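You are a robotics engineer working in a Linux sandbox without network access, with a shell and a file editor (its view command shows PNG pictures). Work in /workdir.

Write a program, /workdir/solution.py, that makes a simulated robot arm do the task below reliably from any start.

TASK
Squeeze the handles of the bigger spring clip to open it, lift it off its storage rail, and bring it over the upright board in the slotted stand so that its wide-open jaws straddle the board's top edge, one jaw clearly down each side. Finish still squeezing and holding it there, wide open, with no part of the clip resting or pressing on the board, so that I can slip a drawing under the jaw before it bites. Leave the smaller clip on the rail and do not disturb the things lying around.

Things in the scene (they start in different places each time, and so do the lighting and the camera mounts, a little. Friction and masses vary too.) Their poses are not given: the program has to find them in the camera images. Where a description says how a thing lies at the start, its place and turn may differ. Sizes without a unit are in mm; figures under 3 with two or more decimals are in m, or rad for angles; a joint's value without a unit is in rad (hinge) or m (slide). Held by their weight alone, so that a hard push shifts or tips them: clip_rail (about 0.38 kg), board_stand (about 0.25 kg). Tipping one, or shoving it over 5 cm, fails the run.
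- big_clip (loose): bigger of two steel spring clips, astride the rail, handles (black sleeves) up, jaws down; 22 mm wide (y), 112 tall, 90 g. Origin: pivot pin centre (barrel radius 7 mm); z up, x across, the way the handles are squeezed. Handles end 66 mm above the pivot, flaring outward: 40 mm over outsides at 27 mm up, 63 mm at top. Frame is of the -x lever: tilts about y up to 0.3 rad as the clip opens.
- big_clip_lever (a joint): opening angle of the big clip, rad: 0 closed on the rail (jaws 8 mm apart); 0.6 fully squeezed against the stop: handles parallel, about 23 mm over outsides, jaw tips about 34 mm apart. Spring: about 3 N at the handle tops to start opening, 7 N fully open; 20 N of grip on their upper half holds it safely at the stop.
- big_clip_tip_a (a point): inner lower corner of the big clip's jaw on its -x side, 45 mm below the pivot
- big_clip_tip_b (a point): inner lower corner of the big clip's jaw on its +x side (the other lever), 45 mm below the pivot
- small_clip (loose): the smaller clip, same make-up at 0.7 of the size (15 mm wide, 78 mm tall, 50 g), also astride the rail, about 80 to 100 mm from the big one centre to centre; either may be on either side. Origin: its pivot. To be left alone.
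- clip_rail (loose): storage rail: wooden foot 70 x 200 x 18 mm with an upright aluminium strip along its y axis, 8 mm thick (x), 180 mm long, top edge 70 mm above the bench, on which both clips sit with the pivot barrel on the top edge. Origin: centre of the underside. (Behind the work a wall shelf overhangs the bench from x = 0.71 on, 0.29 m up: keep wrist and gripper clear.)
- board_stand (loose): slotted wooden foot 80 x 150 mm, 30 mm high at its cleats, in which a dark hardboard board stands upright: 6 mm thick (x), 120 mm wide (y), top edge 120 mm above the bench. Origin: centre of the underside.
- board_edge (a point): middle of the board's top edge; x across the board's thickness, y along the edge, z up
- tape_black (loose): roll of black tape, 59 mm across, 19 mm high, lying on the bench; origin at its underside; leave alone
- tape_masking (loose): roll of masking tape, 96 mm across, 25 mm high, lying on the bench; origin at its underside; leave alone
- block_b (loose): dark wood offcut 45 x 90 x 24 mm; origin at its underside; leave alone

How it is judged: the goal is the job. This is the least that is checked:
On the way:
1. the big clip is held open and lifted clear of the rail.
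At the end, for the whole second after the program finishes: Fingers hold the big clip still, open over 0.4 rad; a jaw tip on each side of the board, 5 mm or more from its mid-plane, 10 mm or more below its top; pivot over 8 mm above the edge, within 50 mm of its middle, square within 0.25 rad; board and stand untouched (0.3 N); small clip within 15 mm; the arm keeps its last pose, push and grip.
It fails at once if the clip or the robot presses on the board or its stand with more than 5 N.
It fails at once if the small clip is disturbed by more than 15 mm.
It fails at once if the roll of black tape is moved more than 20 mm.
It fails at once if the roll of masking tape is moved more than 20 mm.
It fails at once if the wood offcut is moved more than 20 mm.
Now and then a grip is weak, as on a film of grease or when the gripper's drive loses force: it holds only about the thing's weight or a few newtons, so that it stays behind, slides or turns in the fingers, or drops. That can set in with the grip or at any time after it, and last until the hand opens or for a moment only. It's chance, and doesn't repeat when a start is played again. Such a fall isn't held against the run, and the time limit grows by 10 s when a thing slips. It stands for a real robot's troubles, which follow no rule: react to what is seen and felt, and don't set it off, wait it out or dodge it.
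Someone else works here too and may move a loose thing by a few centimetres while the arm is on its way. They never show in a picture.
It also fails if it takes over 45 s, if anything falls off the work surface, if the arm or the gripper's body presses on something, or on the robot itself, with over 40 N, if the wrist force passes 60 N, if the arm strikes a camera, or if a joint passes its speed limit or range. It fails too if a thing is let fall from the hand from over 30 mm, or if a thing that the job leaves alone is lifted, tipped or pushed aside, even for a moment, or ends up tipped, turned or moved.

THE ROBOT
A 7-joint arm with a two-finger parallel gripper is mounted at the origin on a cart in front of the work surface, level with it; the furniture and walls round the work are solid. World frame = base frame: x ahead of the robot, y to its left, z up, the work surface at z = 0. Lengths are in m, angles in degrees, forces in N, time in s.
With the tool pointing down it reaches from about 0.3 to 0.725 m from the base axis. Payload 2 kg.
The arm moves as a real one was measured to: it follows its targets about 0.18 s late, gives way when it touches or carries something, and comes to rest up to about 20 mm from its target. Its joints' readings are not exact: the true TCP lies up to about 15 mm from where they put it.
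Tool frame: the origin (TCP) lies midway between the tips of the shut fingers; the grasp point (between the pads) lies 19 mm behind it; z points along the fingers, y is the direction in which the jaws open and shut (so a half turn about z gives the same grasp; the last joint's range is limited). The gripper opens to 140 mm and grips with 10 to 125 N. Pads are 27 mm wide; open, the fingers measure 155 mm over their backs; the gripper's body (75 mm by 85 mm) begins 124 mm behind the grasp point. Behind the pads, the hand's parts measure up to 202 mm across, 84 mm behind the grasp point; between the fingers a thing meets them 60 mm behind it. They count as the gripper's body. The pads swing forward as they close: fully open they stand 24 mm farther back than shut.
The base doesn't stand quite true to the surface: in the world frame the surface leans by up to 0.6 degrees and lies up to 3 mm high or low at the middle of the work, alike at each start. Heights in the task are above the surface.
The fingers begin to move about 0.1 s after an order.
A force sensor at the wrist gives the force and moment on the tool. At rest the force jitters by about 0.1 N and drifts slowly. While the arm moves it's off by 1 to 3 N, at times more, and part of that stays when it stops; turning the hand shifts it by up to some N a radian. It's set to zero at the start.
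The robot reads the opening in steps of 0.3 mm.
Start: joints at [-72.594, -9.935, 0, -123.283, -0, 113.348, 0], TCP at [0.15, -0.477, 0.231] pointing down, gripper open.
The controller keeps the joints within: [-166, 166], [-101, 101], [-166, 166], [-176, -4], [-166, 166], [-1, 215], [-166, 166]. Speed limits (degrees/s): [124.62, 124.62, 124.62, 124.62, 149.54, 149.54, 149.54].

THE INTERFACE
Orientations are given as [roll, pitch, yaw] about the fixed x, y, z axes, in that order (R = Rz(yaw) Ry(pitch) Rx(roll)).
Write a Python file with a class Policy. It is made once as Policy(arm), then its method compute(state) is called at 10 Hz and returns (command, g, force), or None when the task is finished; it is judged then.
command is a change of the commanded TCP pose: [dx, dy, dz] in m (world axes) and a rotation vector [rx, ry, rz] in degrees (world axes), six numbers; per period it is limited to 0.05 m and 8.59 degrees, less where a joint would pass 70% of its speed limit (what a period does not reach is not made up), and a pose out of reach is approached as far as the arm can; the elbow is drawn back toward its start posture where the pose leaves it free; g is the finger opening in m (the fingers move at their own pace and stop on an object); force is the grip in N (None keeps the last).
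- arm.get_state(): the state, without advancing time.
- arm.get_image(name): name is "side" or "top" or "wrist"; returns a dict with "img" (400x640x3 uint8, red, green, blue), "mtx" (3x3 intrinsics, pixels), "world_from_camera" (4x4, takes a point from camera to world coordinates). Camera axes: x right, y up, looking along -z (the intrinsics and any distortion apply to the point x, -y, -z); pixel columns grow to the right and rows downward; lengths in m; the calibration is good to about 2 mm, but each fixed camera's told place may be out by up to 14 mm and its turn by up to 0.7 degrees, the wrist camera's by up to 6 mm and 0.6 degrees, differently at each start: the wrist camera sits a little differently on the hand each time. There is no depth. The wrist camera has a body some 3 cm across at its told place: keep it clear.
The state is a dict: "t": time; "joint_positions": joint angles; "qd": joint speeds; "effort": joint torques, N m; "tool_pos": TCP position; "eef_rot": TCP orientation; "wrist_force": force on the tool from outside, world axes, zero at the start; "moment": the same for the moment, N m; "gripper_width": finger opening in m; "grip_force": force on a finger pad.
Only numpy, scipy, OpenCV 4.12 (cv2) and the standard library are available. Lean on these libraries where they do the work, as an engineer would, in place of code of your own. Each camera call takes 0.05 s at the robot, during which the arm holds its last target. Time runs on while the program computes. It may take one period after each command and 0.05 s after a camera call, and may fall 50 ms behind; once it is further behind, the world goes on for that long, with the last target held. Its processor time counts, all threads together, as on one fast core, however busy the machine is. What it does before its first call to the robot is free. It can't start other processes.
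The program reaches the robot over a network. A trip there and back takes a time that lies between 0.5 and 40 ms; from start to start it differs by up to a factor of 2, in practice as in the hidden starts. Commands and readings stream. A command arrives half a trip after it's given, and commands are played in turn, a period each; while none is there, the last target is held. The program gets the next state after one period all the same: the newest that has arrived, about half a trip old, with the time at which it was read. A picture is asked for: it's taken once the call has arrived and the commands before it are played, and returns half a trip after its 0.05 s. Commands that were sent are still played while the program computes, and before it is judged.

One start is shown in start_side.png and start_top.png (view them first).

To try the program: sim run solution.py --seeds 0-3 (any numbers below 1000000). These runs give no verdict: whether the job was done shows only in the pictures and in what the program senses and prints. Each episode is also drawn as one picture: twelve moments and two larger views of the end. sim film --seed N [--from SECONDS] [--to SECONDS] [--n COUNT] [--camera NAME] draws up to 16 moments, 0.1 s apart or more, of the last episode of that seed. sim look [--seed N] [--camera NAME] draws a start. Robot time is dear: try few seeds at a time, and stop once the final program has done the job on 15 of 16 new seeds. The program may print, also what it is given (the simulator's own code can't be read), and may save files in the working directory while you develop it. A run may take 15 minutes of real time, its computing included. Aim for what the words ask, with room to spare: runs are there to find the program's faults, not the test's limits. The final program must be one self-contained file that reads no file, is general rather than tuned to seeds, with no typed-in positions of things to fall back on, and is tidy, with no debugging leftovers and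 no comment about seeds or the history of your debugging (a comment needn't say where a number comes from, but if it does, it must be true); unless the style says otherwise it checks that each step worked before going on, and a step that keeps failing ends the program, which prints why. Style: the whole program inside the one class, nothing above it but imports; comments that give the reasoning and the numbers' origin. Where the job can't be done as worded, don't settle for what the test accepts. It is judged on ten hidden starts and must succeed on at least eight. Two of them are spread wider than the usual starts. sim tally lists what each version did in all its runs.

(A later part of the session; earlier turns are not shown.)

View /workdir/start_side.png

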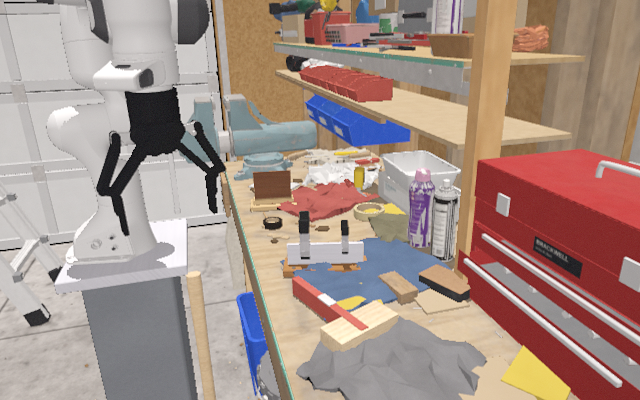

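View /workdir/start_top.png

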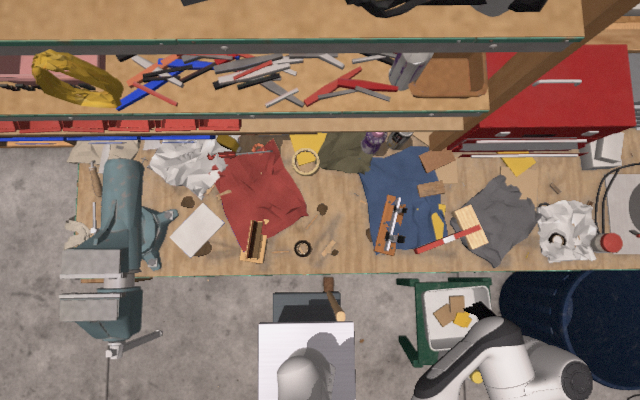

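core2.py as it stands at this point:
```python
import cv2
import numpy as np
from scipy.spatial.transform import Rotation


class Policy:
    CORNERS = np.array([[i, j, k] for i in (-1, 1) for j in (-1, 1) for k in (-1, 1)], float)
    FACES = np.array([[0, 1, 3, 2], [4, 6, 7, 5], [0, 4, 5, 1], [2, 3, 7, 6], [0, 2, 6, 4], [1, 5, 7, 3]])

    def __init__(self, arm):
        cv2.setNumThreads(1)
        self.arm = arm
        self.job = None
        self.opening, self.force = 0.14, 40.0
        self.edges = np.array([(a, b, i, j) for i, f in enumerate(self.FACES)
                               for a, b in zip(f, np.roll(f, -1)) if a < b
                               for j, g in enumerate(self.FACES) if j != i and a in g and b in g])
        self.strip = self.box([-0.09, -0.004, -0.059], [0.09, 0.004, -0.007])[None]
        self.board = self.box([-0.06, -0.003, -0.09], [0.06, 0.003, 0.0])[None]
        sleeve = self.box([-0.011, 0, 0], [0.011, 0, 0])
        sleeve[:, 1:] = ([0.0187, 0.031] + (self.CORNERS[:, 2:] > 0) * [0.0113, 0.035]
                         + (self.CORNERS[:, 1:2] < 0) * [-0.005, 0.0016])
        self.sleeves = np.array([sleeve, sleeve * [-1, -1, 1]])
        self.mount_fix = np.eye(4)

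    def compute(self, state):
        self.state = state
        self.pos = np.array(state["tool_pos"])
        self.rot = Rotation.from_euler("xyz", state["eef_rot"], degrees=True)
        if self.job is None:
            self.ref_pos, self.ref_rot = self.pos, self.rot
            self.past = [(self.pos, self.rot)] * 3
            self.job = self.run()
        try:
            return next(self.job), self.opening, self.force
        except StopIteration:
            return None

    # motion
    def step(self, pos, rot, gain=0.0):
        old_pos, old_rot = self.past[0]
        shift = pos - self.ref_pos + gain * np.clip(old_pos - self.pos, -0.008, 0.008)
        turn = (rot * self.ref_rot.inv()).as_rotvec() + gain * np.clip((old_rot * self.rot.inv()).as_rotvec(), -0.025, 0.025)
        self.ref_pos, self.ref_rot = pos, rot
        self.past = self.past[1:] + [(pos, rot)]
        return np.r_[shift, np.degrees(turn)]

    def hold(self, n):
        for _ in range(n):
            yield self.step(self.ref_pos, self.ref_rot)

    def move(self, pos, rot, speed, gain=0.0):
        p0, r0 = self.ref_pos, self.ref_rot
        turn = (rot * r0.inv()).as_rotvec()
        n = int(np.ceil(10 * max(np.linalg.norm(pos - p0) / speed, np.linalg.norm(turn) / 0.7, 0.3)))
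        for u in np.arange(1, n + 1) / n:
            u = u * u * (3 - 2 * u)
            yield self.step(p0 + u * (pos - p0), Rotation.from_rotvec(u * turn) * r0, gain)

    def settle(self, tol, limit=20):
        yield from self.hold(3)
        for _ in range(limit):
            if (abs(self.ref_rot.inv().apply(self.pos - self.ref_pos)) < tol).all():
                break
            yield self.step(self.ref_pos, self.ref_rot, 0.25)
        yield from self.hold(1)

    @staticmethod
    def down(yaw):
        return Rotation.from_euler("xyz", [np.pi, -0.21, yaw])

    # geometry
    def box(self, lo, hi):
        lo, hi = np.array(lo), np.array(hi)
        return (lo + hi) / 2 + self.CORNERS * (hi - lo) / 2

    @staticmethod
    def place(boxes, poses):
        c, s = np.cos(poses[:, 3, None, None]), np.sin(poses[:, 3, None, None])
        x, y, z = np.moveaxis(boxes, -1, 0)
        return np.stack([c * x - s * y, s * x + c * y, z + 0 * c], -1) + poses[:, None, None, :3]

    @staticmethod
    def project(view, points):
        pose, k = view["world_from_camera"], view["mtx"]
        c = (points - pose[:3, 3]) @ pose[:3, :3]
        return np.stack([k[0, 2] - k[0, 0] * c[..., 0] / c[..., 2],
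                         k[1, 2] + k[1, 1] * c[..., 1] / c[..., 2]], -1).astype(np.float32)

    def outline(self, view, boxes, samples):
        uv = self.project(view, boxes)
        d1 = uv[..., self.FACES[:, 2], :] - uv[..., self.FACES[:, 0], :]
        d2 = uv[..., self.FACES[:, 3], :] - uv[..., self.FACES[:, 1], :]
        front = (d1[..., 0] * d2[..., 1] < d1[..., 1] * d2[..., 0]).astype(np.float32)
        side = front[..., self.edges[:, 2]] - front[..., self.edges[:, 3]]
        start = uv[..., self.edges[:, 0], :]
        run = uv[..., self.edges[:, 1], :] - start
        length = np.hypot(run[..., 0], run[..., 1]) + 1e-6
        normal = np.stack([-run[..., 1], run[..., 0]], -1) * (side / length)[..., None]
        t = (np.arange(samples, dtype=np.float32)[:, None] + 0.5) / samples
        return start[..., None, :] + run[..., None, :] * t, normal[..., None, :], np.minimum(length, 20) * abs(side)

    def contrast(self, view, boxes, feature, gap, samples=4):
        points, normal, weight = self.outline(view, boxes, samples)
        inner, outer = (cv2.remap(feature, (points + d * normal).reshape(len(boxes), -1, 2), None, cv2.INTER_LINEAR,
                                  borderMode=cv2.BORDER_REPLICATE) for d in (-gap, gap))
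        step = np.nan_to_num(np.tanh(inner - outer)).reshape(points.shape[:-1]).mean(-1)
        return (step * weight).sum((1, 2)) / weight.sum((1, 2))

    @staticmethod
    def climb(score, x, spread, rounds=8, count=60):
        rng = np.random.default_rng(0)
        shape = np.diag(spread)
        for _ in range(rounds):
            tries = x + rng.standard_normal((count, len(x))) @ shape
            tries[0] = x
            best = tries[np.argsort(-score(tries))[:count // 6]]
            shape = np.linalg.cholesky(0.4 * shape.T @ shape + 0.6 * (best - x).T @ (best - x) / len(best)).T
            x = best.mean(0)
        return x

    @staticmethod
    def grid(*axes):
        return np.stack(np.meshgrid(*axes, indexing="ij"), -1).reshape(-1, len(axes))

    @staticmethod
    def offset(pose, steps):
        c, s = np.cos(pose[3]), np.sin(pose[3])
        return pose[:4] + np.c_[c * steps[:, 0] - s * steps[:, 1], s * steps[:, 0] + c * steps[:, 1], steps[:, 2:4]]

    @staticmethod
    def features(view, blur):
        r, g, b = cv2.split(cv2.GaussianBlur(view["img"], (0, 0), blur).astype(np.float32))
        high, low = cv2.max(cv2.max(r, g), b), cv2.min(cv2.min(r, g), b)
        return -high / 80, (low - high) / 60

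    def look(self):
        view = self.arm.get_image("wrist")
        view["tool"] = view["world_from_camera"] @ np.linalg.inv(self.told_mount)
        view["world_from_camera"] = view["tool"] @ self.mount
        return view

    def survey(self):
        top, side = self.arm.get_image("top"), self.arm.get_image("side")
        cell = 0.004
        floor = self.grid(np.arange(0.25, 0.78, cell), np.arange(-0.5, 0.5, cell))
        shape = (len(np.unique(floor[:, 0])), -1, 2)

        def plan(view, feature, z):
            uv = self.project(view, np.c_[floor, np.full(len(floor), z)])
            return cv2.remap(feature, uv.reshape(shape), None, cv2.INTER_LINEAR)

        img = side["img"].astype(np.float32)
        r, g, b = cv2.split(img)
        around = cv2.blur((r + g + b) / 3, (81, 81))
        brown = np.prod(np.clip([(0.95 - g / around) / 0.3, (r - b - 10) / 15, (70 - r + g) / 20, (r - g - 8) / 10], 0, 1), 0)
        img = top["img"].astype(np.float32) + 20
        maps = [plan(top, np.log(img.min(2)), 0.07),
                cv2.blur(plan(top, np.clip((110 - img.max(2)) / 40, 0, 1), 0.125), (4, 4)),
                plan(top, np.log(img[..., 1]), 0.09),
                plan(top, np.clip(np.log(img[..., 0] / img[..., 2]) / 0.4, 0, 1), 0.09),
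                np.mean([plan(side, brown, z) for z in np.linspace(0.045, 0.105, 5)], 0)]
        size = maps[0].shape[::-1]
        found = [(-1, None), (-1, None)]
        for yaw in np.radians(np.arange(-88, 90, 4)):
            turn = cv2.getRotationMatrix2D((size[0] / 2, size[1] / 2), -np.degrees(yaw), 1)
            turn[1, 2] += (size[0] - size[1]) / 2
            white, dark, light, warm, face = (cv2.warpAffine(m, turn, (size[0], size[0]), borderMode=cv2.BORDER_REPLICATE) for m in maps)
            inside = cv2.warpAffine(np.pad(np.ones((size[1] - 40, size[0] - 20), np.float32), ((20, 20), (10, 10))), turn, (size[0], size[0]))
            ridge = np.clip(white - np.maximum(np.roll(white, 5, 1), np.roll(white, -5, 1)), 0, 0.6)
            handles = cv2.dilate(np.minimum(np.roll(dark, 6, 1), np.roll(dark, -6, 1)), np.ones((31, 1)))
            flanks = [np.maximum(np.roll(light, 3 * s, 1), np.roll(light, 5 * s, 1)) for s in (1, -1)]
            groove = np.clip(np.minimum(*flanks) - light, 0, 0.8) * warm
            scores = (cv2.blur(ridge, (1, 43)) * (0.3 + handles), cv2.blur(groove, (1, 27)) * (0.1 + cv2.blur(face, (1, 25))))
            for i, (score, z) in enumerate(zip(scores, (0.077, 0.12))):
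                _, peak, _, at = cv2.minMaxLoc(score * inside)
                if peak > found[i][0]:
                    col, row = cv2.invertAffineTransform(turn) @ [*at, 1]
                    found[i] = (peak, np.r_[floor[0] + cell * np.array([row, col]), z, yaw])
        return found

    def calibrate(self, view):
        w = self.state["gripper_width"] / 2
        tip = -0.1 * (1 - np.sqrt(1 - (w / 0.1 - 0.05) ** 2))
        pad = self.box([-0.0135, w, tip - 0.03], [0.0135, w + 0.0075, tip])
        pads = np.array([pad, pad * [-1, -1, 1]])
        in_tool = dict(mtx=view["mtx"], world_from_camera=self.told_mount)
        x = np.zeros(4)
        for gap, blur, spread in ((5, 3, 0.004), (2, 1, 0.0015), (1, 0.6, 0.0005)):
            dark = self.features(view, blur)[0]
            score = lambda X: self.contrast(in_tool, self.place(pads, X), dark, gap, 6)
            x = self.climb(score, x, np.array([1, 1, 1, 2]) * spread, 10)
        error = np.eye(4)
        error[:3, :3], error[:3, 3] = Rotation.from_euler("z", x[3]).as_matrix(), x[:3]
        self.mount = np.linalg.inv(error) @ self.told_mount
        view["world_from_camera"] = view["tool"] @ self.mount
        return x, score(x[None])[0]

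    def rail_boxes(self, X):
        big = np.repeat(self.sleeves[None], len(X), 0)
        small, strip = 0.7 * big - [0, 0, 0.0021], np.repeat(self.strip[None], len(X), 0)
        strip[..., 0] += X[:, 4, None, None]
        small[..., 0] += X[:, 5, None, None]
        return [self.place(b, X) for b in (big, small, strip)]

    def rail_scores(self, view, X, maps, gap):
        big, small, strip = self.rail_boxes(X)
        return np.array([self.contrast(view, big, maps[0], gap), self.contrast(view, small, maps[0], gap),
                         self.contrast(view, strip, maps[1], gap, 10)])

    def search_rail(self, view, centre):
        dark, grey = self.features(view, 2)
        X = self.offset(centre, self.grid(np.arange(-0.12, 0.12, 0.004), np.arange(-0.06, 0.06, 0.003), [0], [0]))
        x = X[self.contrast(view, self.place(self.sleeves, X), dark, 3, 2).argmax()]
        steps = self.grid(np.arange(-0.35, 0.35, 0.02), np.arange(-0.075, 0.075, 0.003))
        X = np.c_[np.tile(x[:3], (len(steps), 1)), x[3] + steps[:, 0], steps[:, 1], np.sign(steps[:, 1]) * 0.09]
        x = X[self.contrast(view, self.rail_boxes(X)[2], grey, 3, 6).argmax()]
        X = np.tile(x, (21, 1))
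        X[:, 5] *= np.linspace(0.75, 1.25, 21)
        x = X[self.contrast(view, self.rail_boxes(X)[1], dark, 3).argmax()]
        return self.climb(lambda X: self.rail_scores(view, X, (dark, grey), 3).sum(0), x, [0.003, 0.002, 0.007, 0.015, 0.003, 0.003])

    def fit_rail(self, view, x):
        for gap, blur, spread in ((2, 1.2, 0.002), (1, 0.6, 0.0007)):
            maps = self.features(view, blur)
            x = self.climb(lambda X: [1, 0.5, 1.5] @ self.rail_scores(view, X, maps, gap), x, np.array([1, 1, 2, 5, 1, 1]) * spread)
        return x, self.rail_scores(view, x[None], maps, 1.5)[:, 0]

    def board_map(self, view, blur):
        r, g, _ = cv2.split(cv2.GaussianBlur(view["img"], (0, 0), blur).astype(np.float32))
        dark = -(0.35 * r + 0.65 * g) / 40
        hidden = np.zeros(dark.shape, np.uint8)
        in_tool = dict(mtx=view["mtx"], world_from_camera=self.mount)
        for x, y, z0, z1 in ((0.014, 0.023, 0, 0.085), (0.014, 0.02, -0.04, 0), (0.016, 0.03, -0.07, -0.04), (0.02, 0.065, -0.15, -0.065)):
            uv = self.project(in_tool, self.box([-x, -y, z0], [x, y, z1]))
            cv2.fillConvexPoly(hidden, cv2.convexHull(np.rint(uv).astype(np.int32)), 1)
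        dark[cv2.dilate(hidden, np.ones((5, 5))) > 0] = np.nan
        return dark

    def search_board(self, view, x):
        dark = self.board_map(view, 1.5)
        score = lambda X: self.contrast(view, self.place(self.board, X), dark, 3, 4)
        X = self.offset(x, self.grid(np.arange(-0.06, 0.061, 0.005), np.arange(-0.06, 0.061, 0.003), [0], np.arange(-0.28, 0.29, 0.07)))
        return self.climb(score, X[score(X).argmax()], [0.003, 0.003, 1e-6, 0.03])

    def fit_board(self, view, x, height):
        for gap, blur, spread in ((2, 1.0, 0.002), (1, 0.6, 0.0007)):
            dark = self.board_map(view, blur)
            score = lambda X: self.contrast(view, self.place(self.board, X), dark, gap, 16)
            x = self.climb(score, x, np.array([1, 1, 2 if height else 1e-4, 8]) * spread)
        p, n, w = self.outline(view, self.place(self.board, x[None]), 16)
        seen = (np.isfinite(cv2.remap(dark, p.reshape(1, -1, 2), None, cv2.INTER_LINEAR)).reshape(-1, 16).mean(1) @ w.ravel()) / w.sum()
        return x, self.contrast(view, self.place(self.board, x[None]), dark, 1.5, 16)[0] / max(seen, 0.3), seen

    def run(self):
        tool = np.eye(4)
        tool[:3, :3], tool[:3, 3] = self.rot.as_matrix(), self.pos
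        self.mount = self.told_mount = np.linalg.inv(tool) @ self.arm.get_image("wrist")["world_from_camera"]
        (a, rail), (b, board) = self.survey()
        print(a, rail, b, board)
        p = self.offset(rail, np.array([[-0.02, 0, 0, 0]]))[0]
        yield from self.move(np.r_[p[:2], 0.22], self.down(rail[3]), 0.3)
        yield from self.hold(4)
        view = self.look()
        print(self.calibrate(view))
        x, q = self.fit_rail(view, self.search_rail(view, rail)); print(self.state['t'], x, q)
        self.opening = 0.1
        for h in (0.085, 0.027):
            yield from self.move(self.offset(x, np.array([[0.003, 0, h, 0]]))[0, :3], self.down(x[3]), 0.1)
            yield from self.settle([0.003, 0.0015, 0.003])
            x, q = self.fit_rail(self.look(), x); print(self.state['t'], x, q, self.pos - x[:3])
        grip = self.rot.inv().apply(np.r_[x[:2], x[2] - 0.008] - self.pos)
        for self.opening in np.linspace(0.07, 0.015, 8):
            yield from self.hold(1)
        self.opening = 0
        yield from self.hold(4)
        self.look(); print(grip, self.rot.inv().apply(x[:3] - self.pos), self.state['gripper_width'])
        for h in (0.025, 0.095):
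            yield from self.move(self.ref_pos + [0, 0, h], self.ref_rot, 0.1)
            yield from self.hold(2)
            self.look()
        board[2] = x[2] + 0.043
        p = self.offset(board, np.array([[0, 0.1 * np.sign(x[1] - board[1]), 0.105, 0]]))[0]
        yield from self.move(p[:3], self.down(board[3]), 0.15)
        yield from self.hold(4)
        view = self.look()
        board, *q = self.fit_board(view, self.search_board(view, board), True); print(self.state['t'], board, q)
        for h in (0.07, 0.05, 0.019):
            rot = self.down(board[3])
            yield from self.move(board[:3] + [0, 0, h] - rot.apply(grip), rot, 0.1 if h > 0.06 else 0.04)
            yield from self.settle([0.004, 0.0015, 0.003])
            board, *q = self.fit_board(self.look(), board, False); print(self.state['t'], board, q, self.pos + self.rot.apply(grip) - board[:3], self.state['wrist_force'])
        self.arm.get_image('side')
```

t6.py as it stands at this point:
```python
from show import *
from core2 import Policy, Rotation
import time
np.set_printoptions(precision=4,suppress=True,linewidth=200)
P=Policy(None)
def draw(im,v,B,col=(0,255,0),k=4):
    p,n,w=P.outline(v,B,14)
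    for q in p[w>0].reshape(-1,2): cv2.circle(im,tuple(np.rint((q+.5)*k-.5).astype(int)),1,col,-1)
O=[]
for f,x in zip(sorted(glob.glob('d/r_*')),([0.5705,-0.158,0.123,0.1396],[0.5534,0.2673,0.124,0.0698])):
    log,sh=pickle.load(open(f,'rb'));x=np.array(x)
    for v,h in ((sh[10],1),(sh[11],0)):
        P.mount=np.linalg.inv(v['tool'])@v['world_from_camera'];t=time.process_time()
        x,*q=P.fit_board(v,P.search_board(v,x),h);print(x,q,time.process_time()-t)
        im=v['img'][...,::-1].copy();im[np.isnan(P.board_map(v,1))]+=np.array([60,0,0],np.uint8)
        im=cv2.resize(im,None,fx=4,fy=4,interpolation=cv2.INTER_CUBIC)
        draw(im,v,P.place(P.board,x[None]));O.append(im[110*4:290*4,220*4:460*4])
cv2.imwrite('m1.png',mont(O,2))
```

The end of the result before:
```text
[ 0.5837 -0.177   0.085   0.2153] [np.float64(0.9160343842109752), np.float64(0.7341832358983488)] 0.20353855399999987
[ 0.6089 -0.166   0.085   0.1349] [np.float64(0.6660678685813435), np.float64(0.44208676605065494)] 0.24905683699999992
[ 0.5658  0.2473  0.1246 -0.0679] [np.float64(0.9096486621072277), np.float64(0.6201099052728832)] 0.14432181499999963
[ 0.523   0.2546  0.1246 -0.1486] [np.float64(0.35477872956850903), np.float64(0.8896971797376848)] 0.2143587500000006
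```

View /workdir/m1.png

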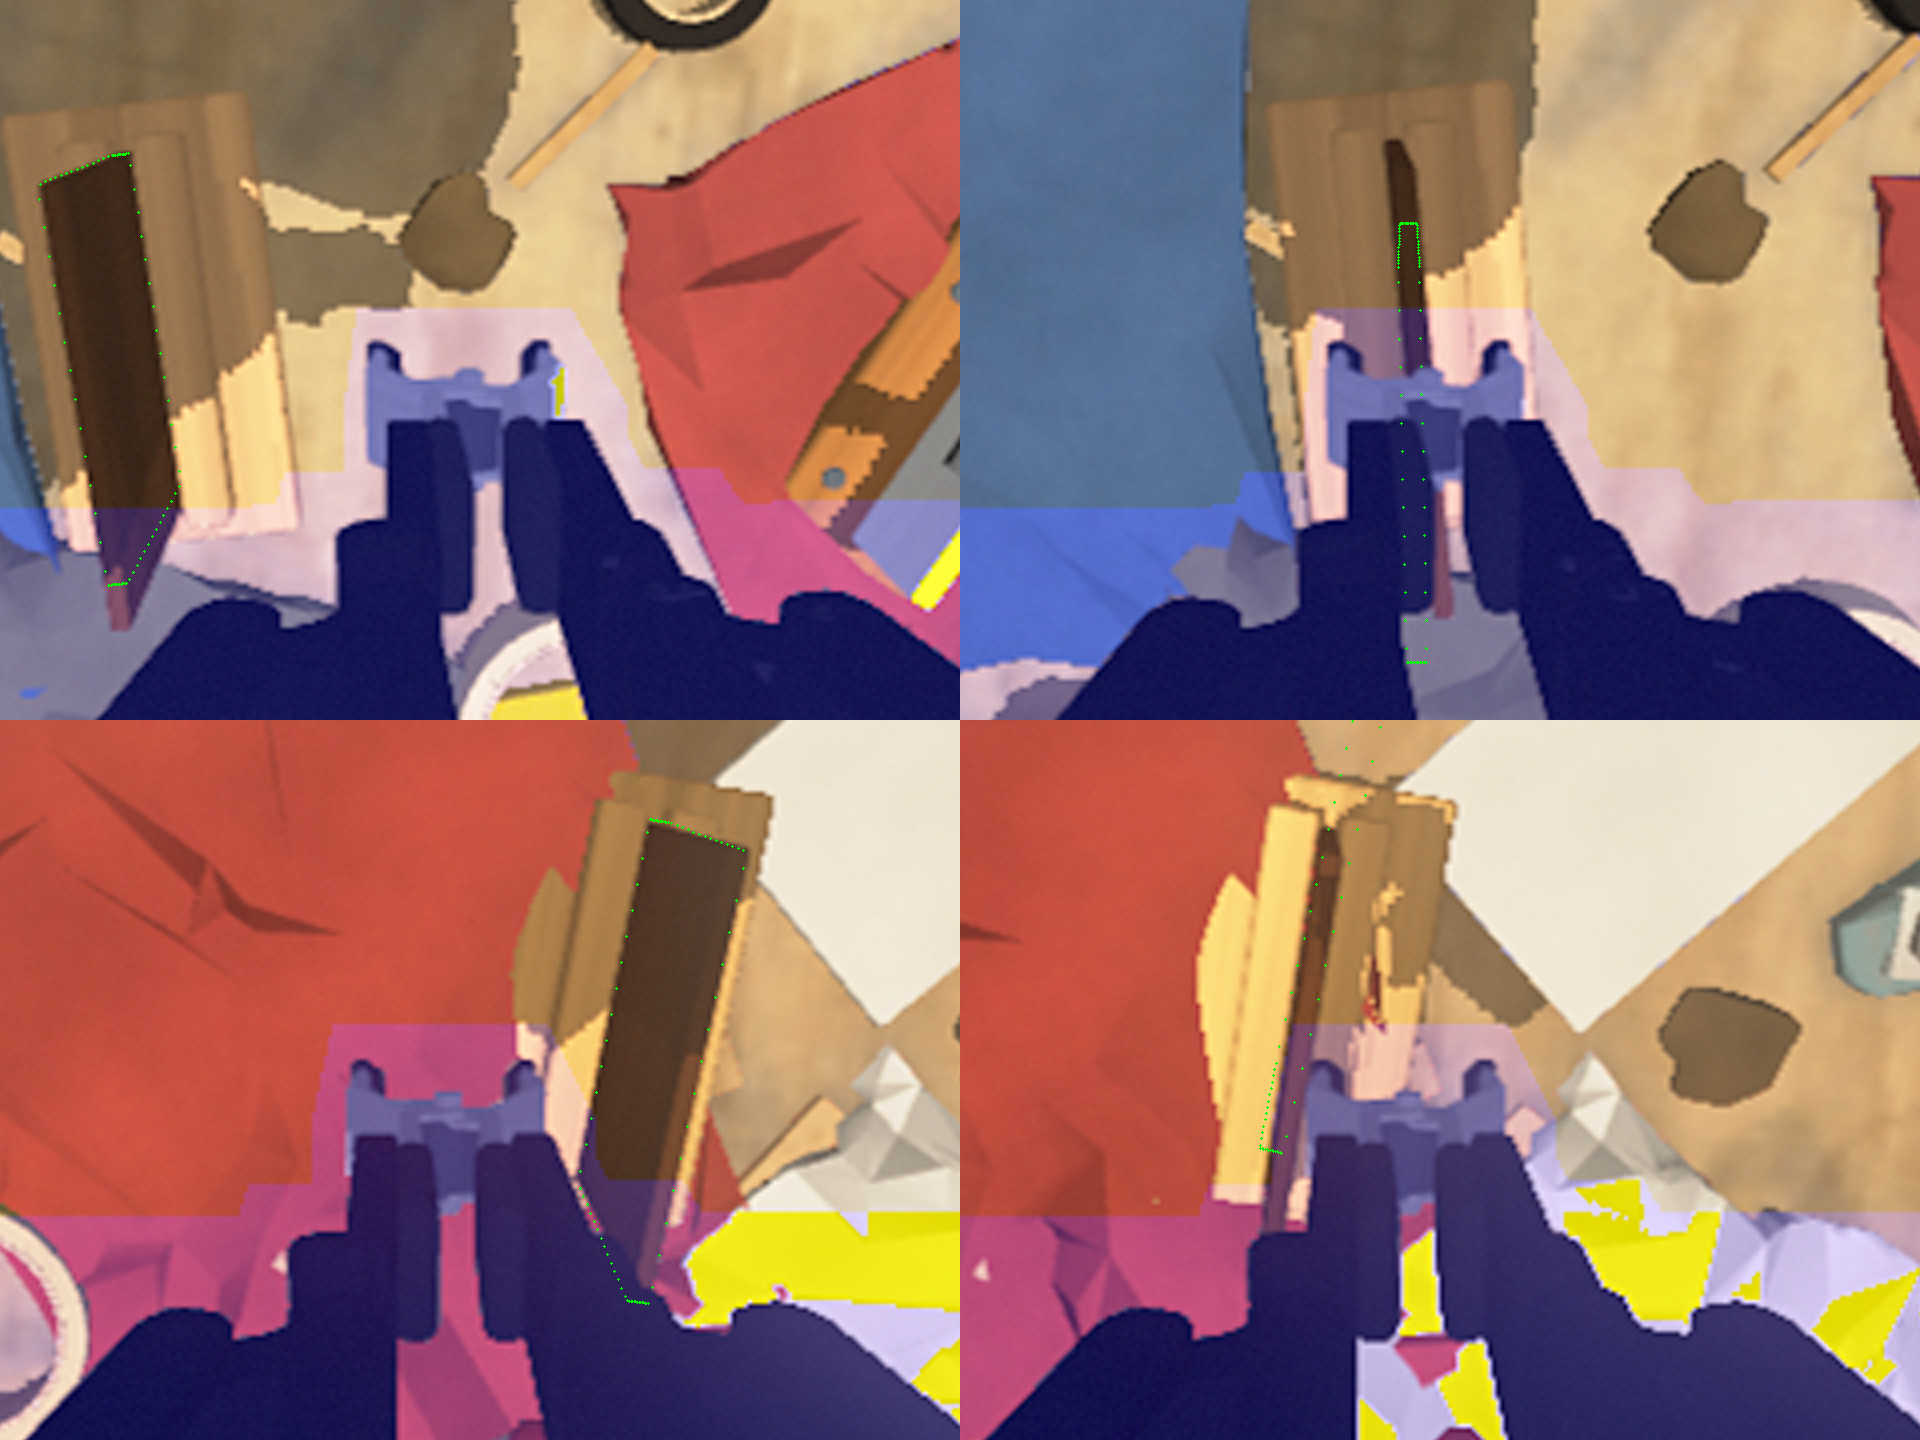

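```bash
cd /workdir; python3 - <<'E'
s=open('core2.py').read()
s=s.replace("((0.014, 0.023, 0, 0.085), (0.014, 0.02, -0.04, 0), (0.016, 0.03, -0.07, -0.04), (0.02, 0.065, -0.15, -0.065))","((0.009, 0.022, 0, 0.08), (0.014, 0.018, -0.06, 0), (0.016, 0.025, -0.09, -0.055), (0.014, 0.038, -0.15, -0.08))")
s=s.replace("np.minimum(length, 20) * abs(side)","length * abs(side)")
s=s.replace('''        return (step * weight).sum((1, 2)) / weight.sum((1, 2))''','''        if total:
            return (step * (weight + 10 * (weight > 0))).sum((1, 2))
        weight = np.minimum(weight, 20)
        return (step * weight).sum((1, 2)) / weight.sum((1, 2))''').replace("gap, samples=4):","gap, samples=4, total=False):")
s=s.replace("dark, 3, 4)\n        X = self.offset(x,","dark, 3, 6, True)\n        X = self.offset(x,").replace("dark, gap, 16)","dark, gap, 24, True)")
s=s.replace("p, n, w = self.outline(view, self.place(self.board, x[None]), 16)","p, n, w = self.outline(view, self.place(self.board, x[None]), 16); w = np.minimum(w, 20)")
open('core2.py','w').write(s)
E
python3 t6.py
```

View /workdir/m1.png

```text
[ 0.5796 -0.1685  0.1187  0.2079] [np.float64(0.8785148626605743), np.float64(1.0000000264558193)] 0.41753732899999996
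[ 0.523  -0.1796  0.1187  0.225 ] [np.float64(0.5122867819221182), np.float64(0.6250749590031818)] 1.057421749
[ 0.5507  0.2443  0.1407 -0.1109] [np.float64(0.6784401101334057), np.float64(0.6789426016031681)] 1.196368729
[ 0.5645  0.2501  0.1407 -0.079 ] [np.float64(0.898559661763167), np.float64(0.6457171617946998)] 1.505911486
```

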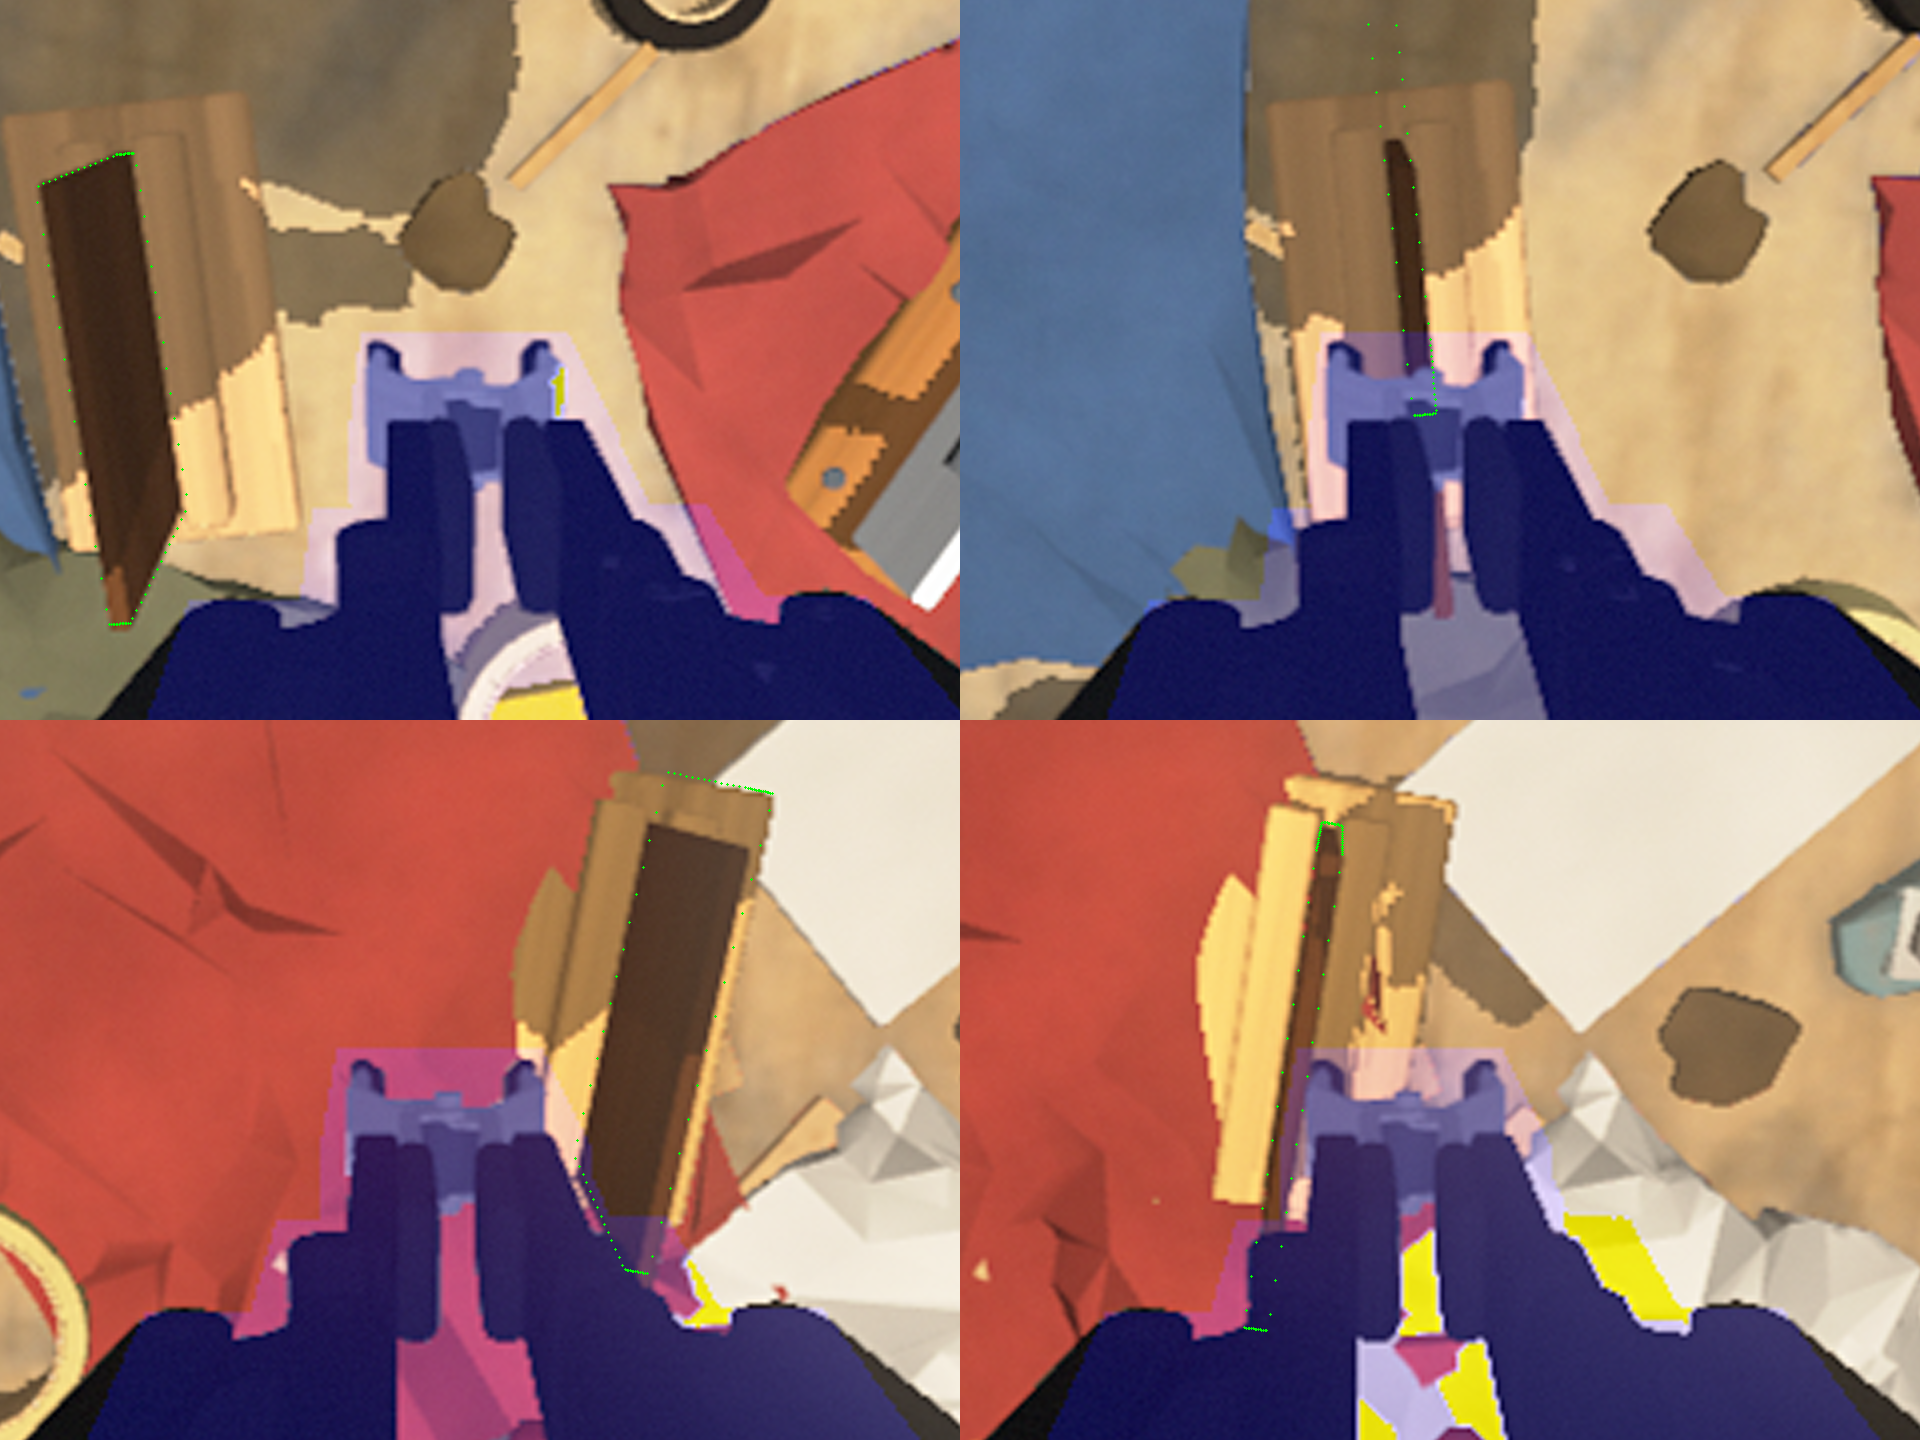

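```bash
cd /workdir; python3 - <<'E'
s=open('core2.py').read()
s=s.replace('''        r, g, _ = cv2.split(cv2.GaussianBlur(view["img"], (0, 0), blur).astype(np.float32))
        dark = -(0.35 * r + 0.65 * g) / 40
''','''        r, g, b = cv2.split(cv2.GaussianBlur(view["img"], (0, 0), 0.6).astype(np.float32))
        light = 0.3 * r + 0.7 * g
        unlike = light + 4 * np.maximum(0.2 * (r - b) - (g - b), 0) + np.maximum(b - r, 0)
        dark = cv2.GaussianBlur(-np.minimum(unlike, 0.85 * cv2.blur(light, (121, 121))) / 30, (0, 0), blur)
''')
s=s.replace("step = np.nan_to_num(np.tanh(inner - outer))","step = np.nan_to_num(np.tanh(inner - outer) - 0.35 * total)")
s=s.replace("dark, 3, 6, True)","dark, 2.5, 5, True)").replace("((2, 1.0, 0.002), (1, 0.6, 0.0007)):\n            dark = self.board_map","((2, 0.8, 0.002), (1, 0.3, 0.0007)):\n            dark = self.board_map")
open('core2.py','w').write(s)
E
export OMP_NUM_THREADS=1 OPENBLAS_NUM_THREADS=1; python3 t6.py; mkdir -p old; cp d/r_* old/; rm d/r_*; cat core2.py wrap.py > dev.py
```

View /workdir/m1.png

```text
[ 0.5826 -0.1735  0.0978  0.2122] [np.float64(0.7099078033140157), np.float64(1.0000000372548228)] 0.7762196339999999
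[ 0.5776 -0.1676  0.0977  0.228 ] [np.float64(0.9264987898735618), np.float64(0.39029715991629016)] 1.113771398
[ 0.5658  0.2461  0.1282 -0.0771] [np.float64(0.8747351132991402), np.float64(0.6475218791270936)] 0.5905983159999999
[ 0.567   0.25    0.1282 -0.0805] [np.float64(0.8519727873793184), np.float64(0.6665295911946196)] 0.7358971599999995
```

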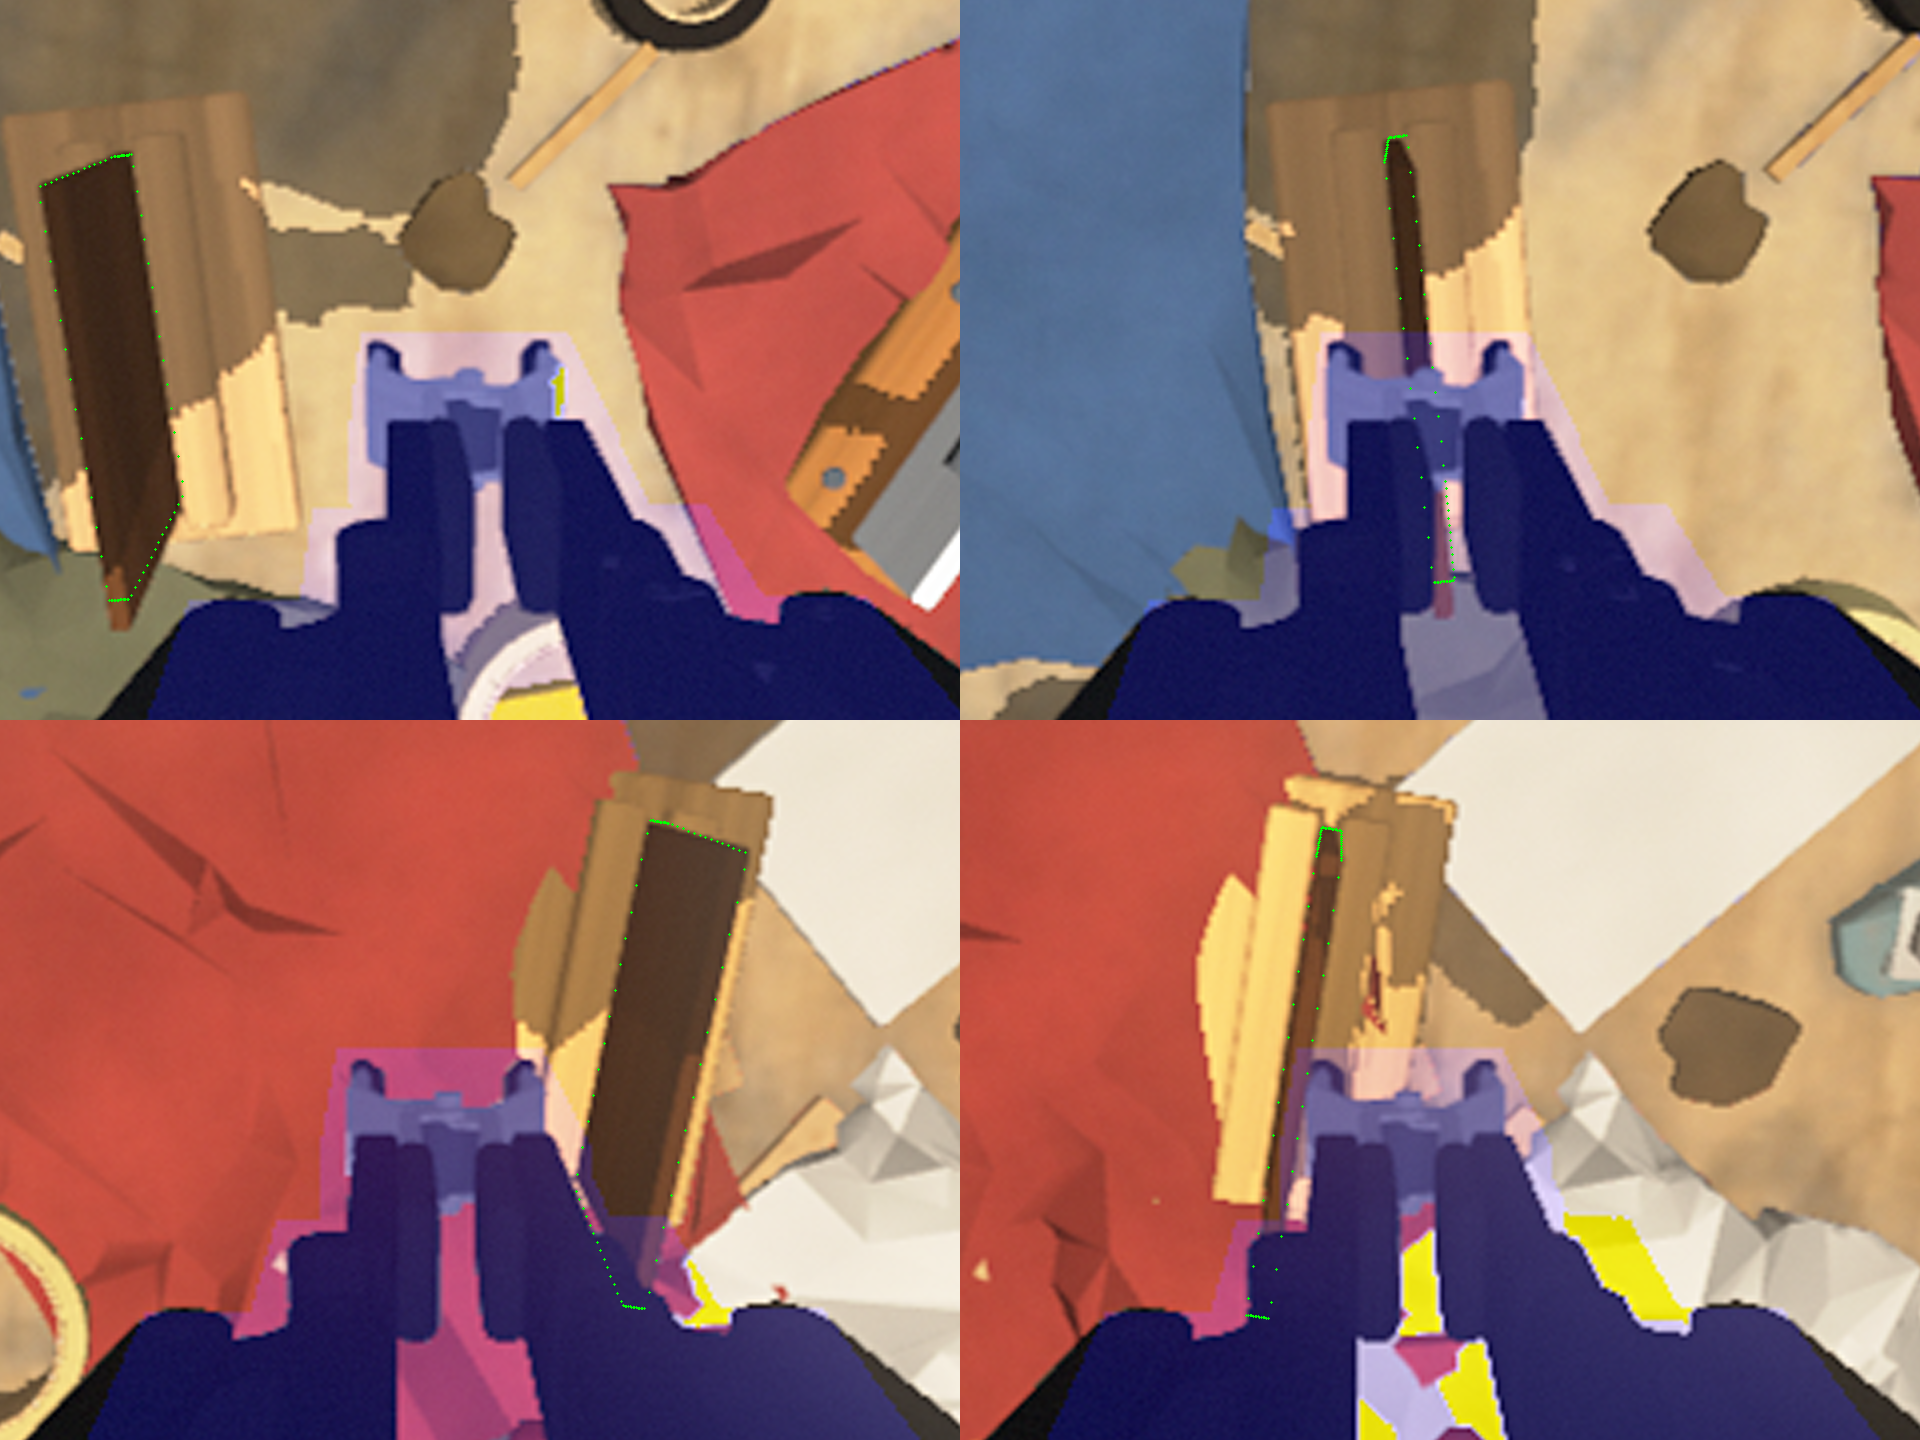

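```bash
cd /workdir; python3 - <<'E'
s=open('core2.py').read()
s=s.replace("self.place(self.board, X)","self.board_box(X)").replace("self.place(self.board, x[None])","self.board_box(x[None])")
s=s.replace('''    def board_map(''','''    def board_box(self, X):
        board = np.repeat(self.board[None], len(X), 0)
        board[..., 1] += X[:, 4, None, None] * board[..., 2]
        return self.place(board, X)

    def board_map(''')
s=s.replace("return self.climb(score, X[score(X).argmax()], [0.003, 0.003, 1e-6, 0.03])","X = np.c_[X, np.zeros(len(X))]\n        return self.climb(score, X[score(X).argmax()], [0.003, 0.003, 1e-6, 0.03, 0.01])")
s=s.replace("np.array([1, 1, 2 if height else 1e-4, 8]) * spread)","np.array([1, 1, 2 if height else 1e-4, 8, 5 if height else 1e-4]) * spread, 12)")
open('core2.py','w').write(s)
E
sed -i 's/P.place(P.board,x\[None\])/P.board_box(x[None])/; s#d/r_#old/r_#' t6.py; python3 t6.py;  cat core2.py wrap.py > dev.py; sim run dev.py --seeds 2-5
```

```text
[ 0.58   -0.1688  0.1137  0.2044  0.0325] [np.float64(0.803507179346742), np.float64(0.9999999625053393)] 0.224680714
[ 0.5779 -0.1677  0.1137  0.2076  0.0169] [np.float64(0.9527124507426883), np.float64(0.5232026340522951)] 0.7264415810000002
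[ 0.5656  0.2454  0.1307 -0.0762 -0.0028] [np.float64(0.8737558468773251), np.float64(0.647341880978154)] 0.7444283560000002
[ 0.5668  0.25    0.1307 -0.0786 -0.0025] [np.float64(0.8352896842305406), np.float64(0.6667636444045594)] 0.7505602289999995
seed 2: ran (19.15 s, 0.44 s of it while the program computed)
  peaks (forces smoothed over 0.04 s; joint_speed as a share of its limit): {'wrist_N': 6.51, 'joint_speed': 0.38}; upsets: ['board_stand was moved 19 mm at 16.9 s']
  printed:
    0.49144798517227173 [ 0.4915  0.2601  0.077  -0.3491] 0.31837940216064453 [ 0.4644 -0.0471  0.12   -0.4189]
    (array([ 0.0045, -0.001 , -0.0002,  0.0055]), np.float32(0.5649161))
    3.6917 [ 0.5339  0.2379  0.0812 -0.358  -0.0412 -0.0899] [0.907  0.825  0.7531]
    5.75 [ 0.5341  0.2368  0.079  -0.3592 -0.043  -0.0902] [0.9087 0.8292 0.8067] [ 0.0014 -0.0004  0.0895]
    7.8333 [ 0.5324  0.2375  0.0788 -0.3573 -0.0425 -0.0899] [0.8981 0.8341 0.8003] [ 0.0061 -0.0032  0.0261]
    [-0.014  -0.0011  0.0318] [-0.0172 -0.0005  0.0334] 0.0201
    12.75 [ 0.475  -0.0577  0.12   -0.3987 -0.0021] [np.float64(0.9404677152633667), np.float64(1.0)]
    14.9333 [ 0.472  -0.0585  0.12   -0.3941 -0.0021] [np.float64(0.9668271589582097), np.float64(0.6717757829650745)] [0.0012 0.0016 0.0715] [-0.0076  0.1863 -1.3133]
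    16.4083 [ 0.472  -0.0583  0.12   -0.3947 -0.0021] [np.float64(0.9668826943079616), np.float64(0.6112172114157515)] [-0.0027  0.0009  0.0506] [ 0.1787  0.0225 -0.9677]
    17.6833 [ 0.4723 -0.0601  0.12   -0.3941 -0.0021] [np.float64(0.4053944662657184), np.float64(0.5914505989287483)] [-0.0002  0.0021  0.0185] [ 0.0458  0.0252 -1.3311]
    saved d/r_218432440.pkl
seed 3: ran (19.87 s, 0.39 s of it while the program computed)
  peaks (forces smoothed over 0.04 s; joint_speed as a share of its limit): {'wrist_N': 6.69, 'joint_speed': 0.3}; upsets: ['board_stand was moved 25 mm at 10.3 s']
  printed:
    0.6384467482566833 [ 0.4866 -0.2106  0.077   0.0698] 0.8440334796905518 [ 0.5244  0.189   0.12   -0.2793]
    (array([ 0.0001,  0.0002, -0.0035, -0.0036]), np.float32(0.57354677))
    2.8583 [ 0.4471 -0.2123  0.0828  0.0637  0.0469  0.0867] [0.8467 0.87   0.522 ]
    4.3167 [ 0.4471 -0.211   0.082   0.068   0.0479  0.087 ] [0.884  0.8976 0.4691] [ 0.003  -0.0014  0.086 ]
    5.5833 [ 0.4463 -0.2096  0.0824  0.0725  0.0478  0.0872] [0.8515 0.8362 0.3698] [ 0.0019 -0.0019  0.0251]
    [-0.0085 -0.0021  0.0321] [-0.0159 -0.0062  0.0303] 0.020368
    11.2667 [ 0.5239  0.2225  0.1075 -0.2915 -0.0235] [np.float64(0.9272347043809985), np.float64(1.0000000052649554)]
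    13.4833 [ 0.5268  0.2221  0.1075 -0.3262 -0.0235] [np.float64(0.7510857974373221), np.float64(0.6341902552386713)] [-0.001  -0.0001  0.0689] [ 0.0905 -0.167  -1.115 ]
    15.1583 [ 0.5234  0.2216  0.1075 -0.3112 -0.0235] [np.float64(0.685496665487349), np.float64(0.6013696201455593)] [0.0034 0.0002 0.052 ] [-0.0085 -0.1665 -0.8401]
    18.425 [ 0.522   0.2224  0.1075 -0.3011 -0.0235] [np.float64(0.6775599211428552), np.float64(0.589531227969311)] [0.005  0.001  0.0216] [1.7699 0.6185 6.3538]
    saved d/r_218427192.pkl
seed 4: ran (20.5 s, 0.4 s of it while the program computed)
  peaks (forces smoothed over 0.04 s; joint_speed as a share of its limit): {'wrist_N': 6.42, 'joint_speed': 0.41}
  printed:
    0.5012475252151489 [ 0.4378  0.1945  0.077  -0.3491] 0.8661224842071533 [ 0.4967 -0.0818  0.12   -0.2793]
    (array([-0.0012,  0.0001,  0.0034, -0.0073]), np.float32(0.55616397))
    3.3833 [ 0.4917  0.171   0.0821 -0.3715 -0.0355 -0.0881] [0.8305 0.8146 0.7245]
    5.5417 [ 0.492   0.1709  0.0799 -0.3722 -0.0368 -0.0878] [0.8611 0.8015 0.7823] [ 0.0014 -0.001   0.0889]
    7.725 [ 0.4905  0.1723  0.0795 -0.3702 -0.0366 -0.0876] [0.8521 0.8101 0.7878] [ 0.0043 -0.0027  0.0262]
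    [-0.012  -0.001   0.0324] [-0.0158  0.0005  0.0333] 0.0201
    12.4333 [ 0.5201 -0.0982  0.1146 -0.2967  0.0112] [np.float64(0.8962476876063896), np.float64(1.0000000635470003)]
    14.975 [ 0.518  -0.0979  0.1146 -0.2965  0.0112] [np.float64(0.9842436469415009), np.float64(0.6257049857397533)] [0.0012 0.001  0.0669] [ 0.6146 -0.1744 -1.2224]
    17.0583 [ 0.5169 -0.0972  0.1146 -0.2918  0.0112] [np.float64(0.9772391582448545), np.float64(0.6019776052510224)] [ 0.0015 -0.0007  0.0492] [ 0.2866  0.1017 -1.1055]
    19.0417 [ 0.5168 -0.0963  0.1146 -0.2897  0.0112] [np.float64(0.9729185106164502), np.float64(0.564696734488506)] [-0.002  -0.0004  0.0195] [-0.0343  0.009   0.9517]
    saved d/r_218432097.pkl
seed 5: ran (17.05 s, 0.3 s of it while the program computed)
  peaks (forces smoothed over 0.04 s; joint_speed as a share of its limit): {'wrist_N': 17.69, 'joint_speed': 0.36}
  printed:
    0.6417933106422424 [ 0.5092 -0.109   0.077  -0.2094] 0.8442956805229187 [ 0.5668  0.1043  0.12   -0.4189]
    (array([-0.0041, -0.0014,  0.0014,  0.0044]), np.float32(0.5819719))
    2.5333 [ 0.4661 -0.109   0.0827 -0.1874  0.0501  0.0883] [0.8181 0.9441 0.7876]
    3.8667 [ 0.4655 -0.1076  0.0833 -0.1876  0.0506  0.088 ] [0.8738 0.9602 0.7252] [ 0.0024 -0.0009  0.0852]
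    4.9333 [ 0.4649 -0.1062  0.0831 -0.1842  0.0512  0.0872] [0.8899 0.7015 0.6024] [ 0.0011 -0.0024  0.0256]
    [-0.0082 -0.0021  0.0326] [-0.017  -0.0024  0.0311] 0.0201
    9.4083 [ 0.5874  0.102   0.102  -0.3987 -0.0236] [np.float64(0.8793657655014929), np.float64(0.9999999735094083)]
    11.275 [ 0.5846  0.0984  0.102  -0.3995 -0.0236] [np.float64(0.7495856869262106), np.float64(0.6253422312985416)] [0.0036 0.0034 0.0686] [ 0.142  -0.0074 -1.1876]
    12.3417 [ 0.5848  0.0982  0.102  -0.4021 -0.0236] [np.float64(0.7062717356531267), np.float64(0.5809089916828619)] [ 0.0009 -0.0004  0.0523] [-0.0957 -0.2395 -1.1263]
    15.6083 [ 0.59    0.1023  0.102  -0.3996 -0.0236] [np.float64(0.7607033388833568), np.float64(0.5764994391645383)] [-0.0002 -0.0044  0.0256] [-0.6796 -1.7423 17.5964]
    saved d/r_218423537.pkl
seed 2 drawn, picture: /workdir/pics/film_24_2.png
seed 3 drawn, picture: /workdir/pics/film_24_3.png
seed 4 drawn, picture: /workdir/pics/film_24_4.png
seed 5 drawn, picture: /workdir/pics/film_24_5.png
4 run
```

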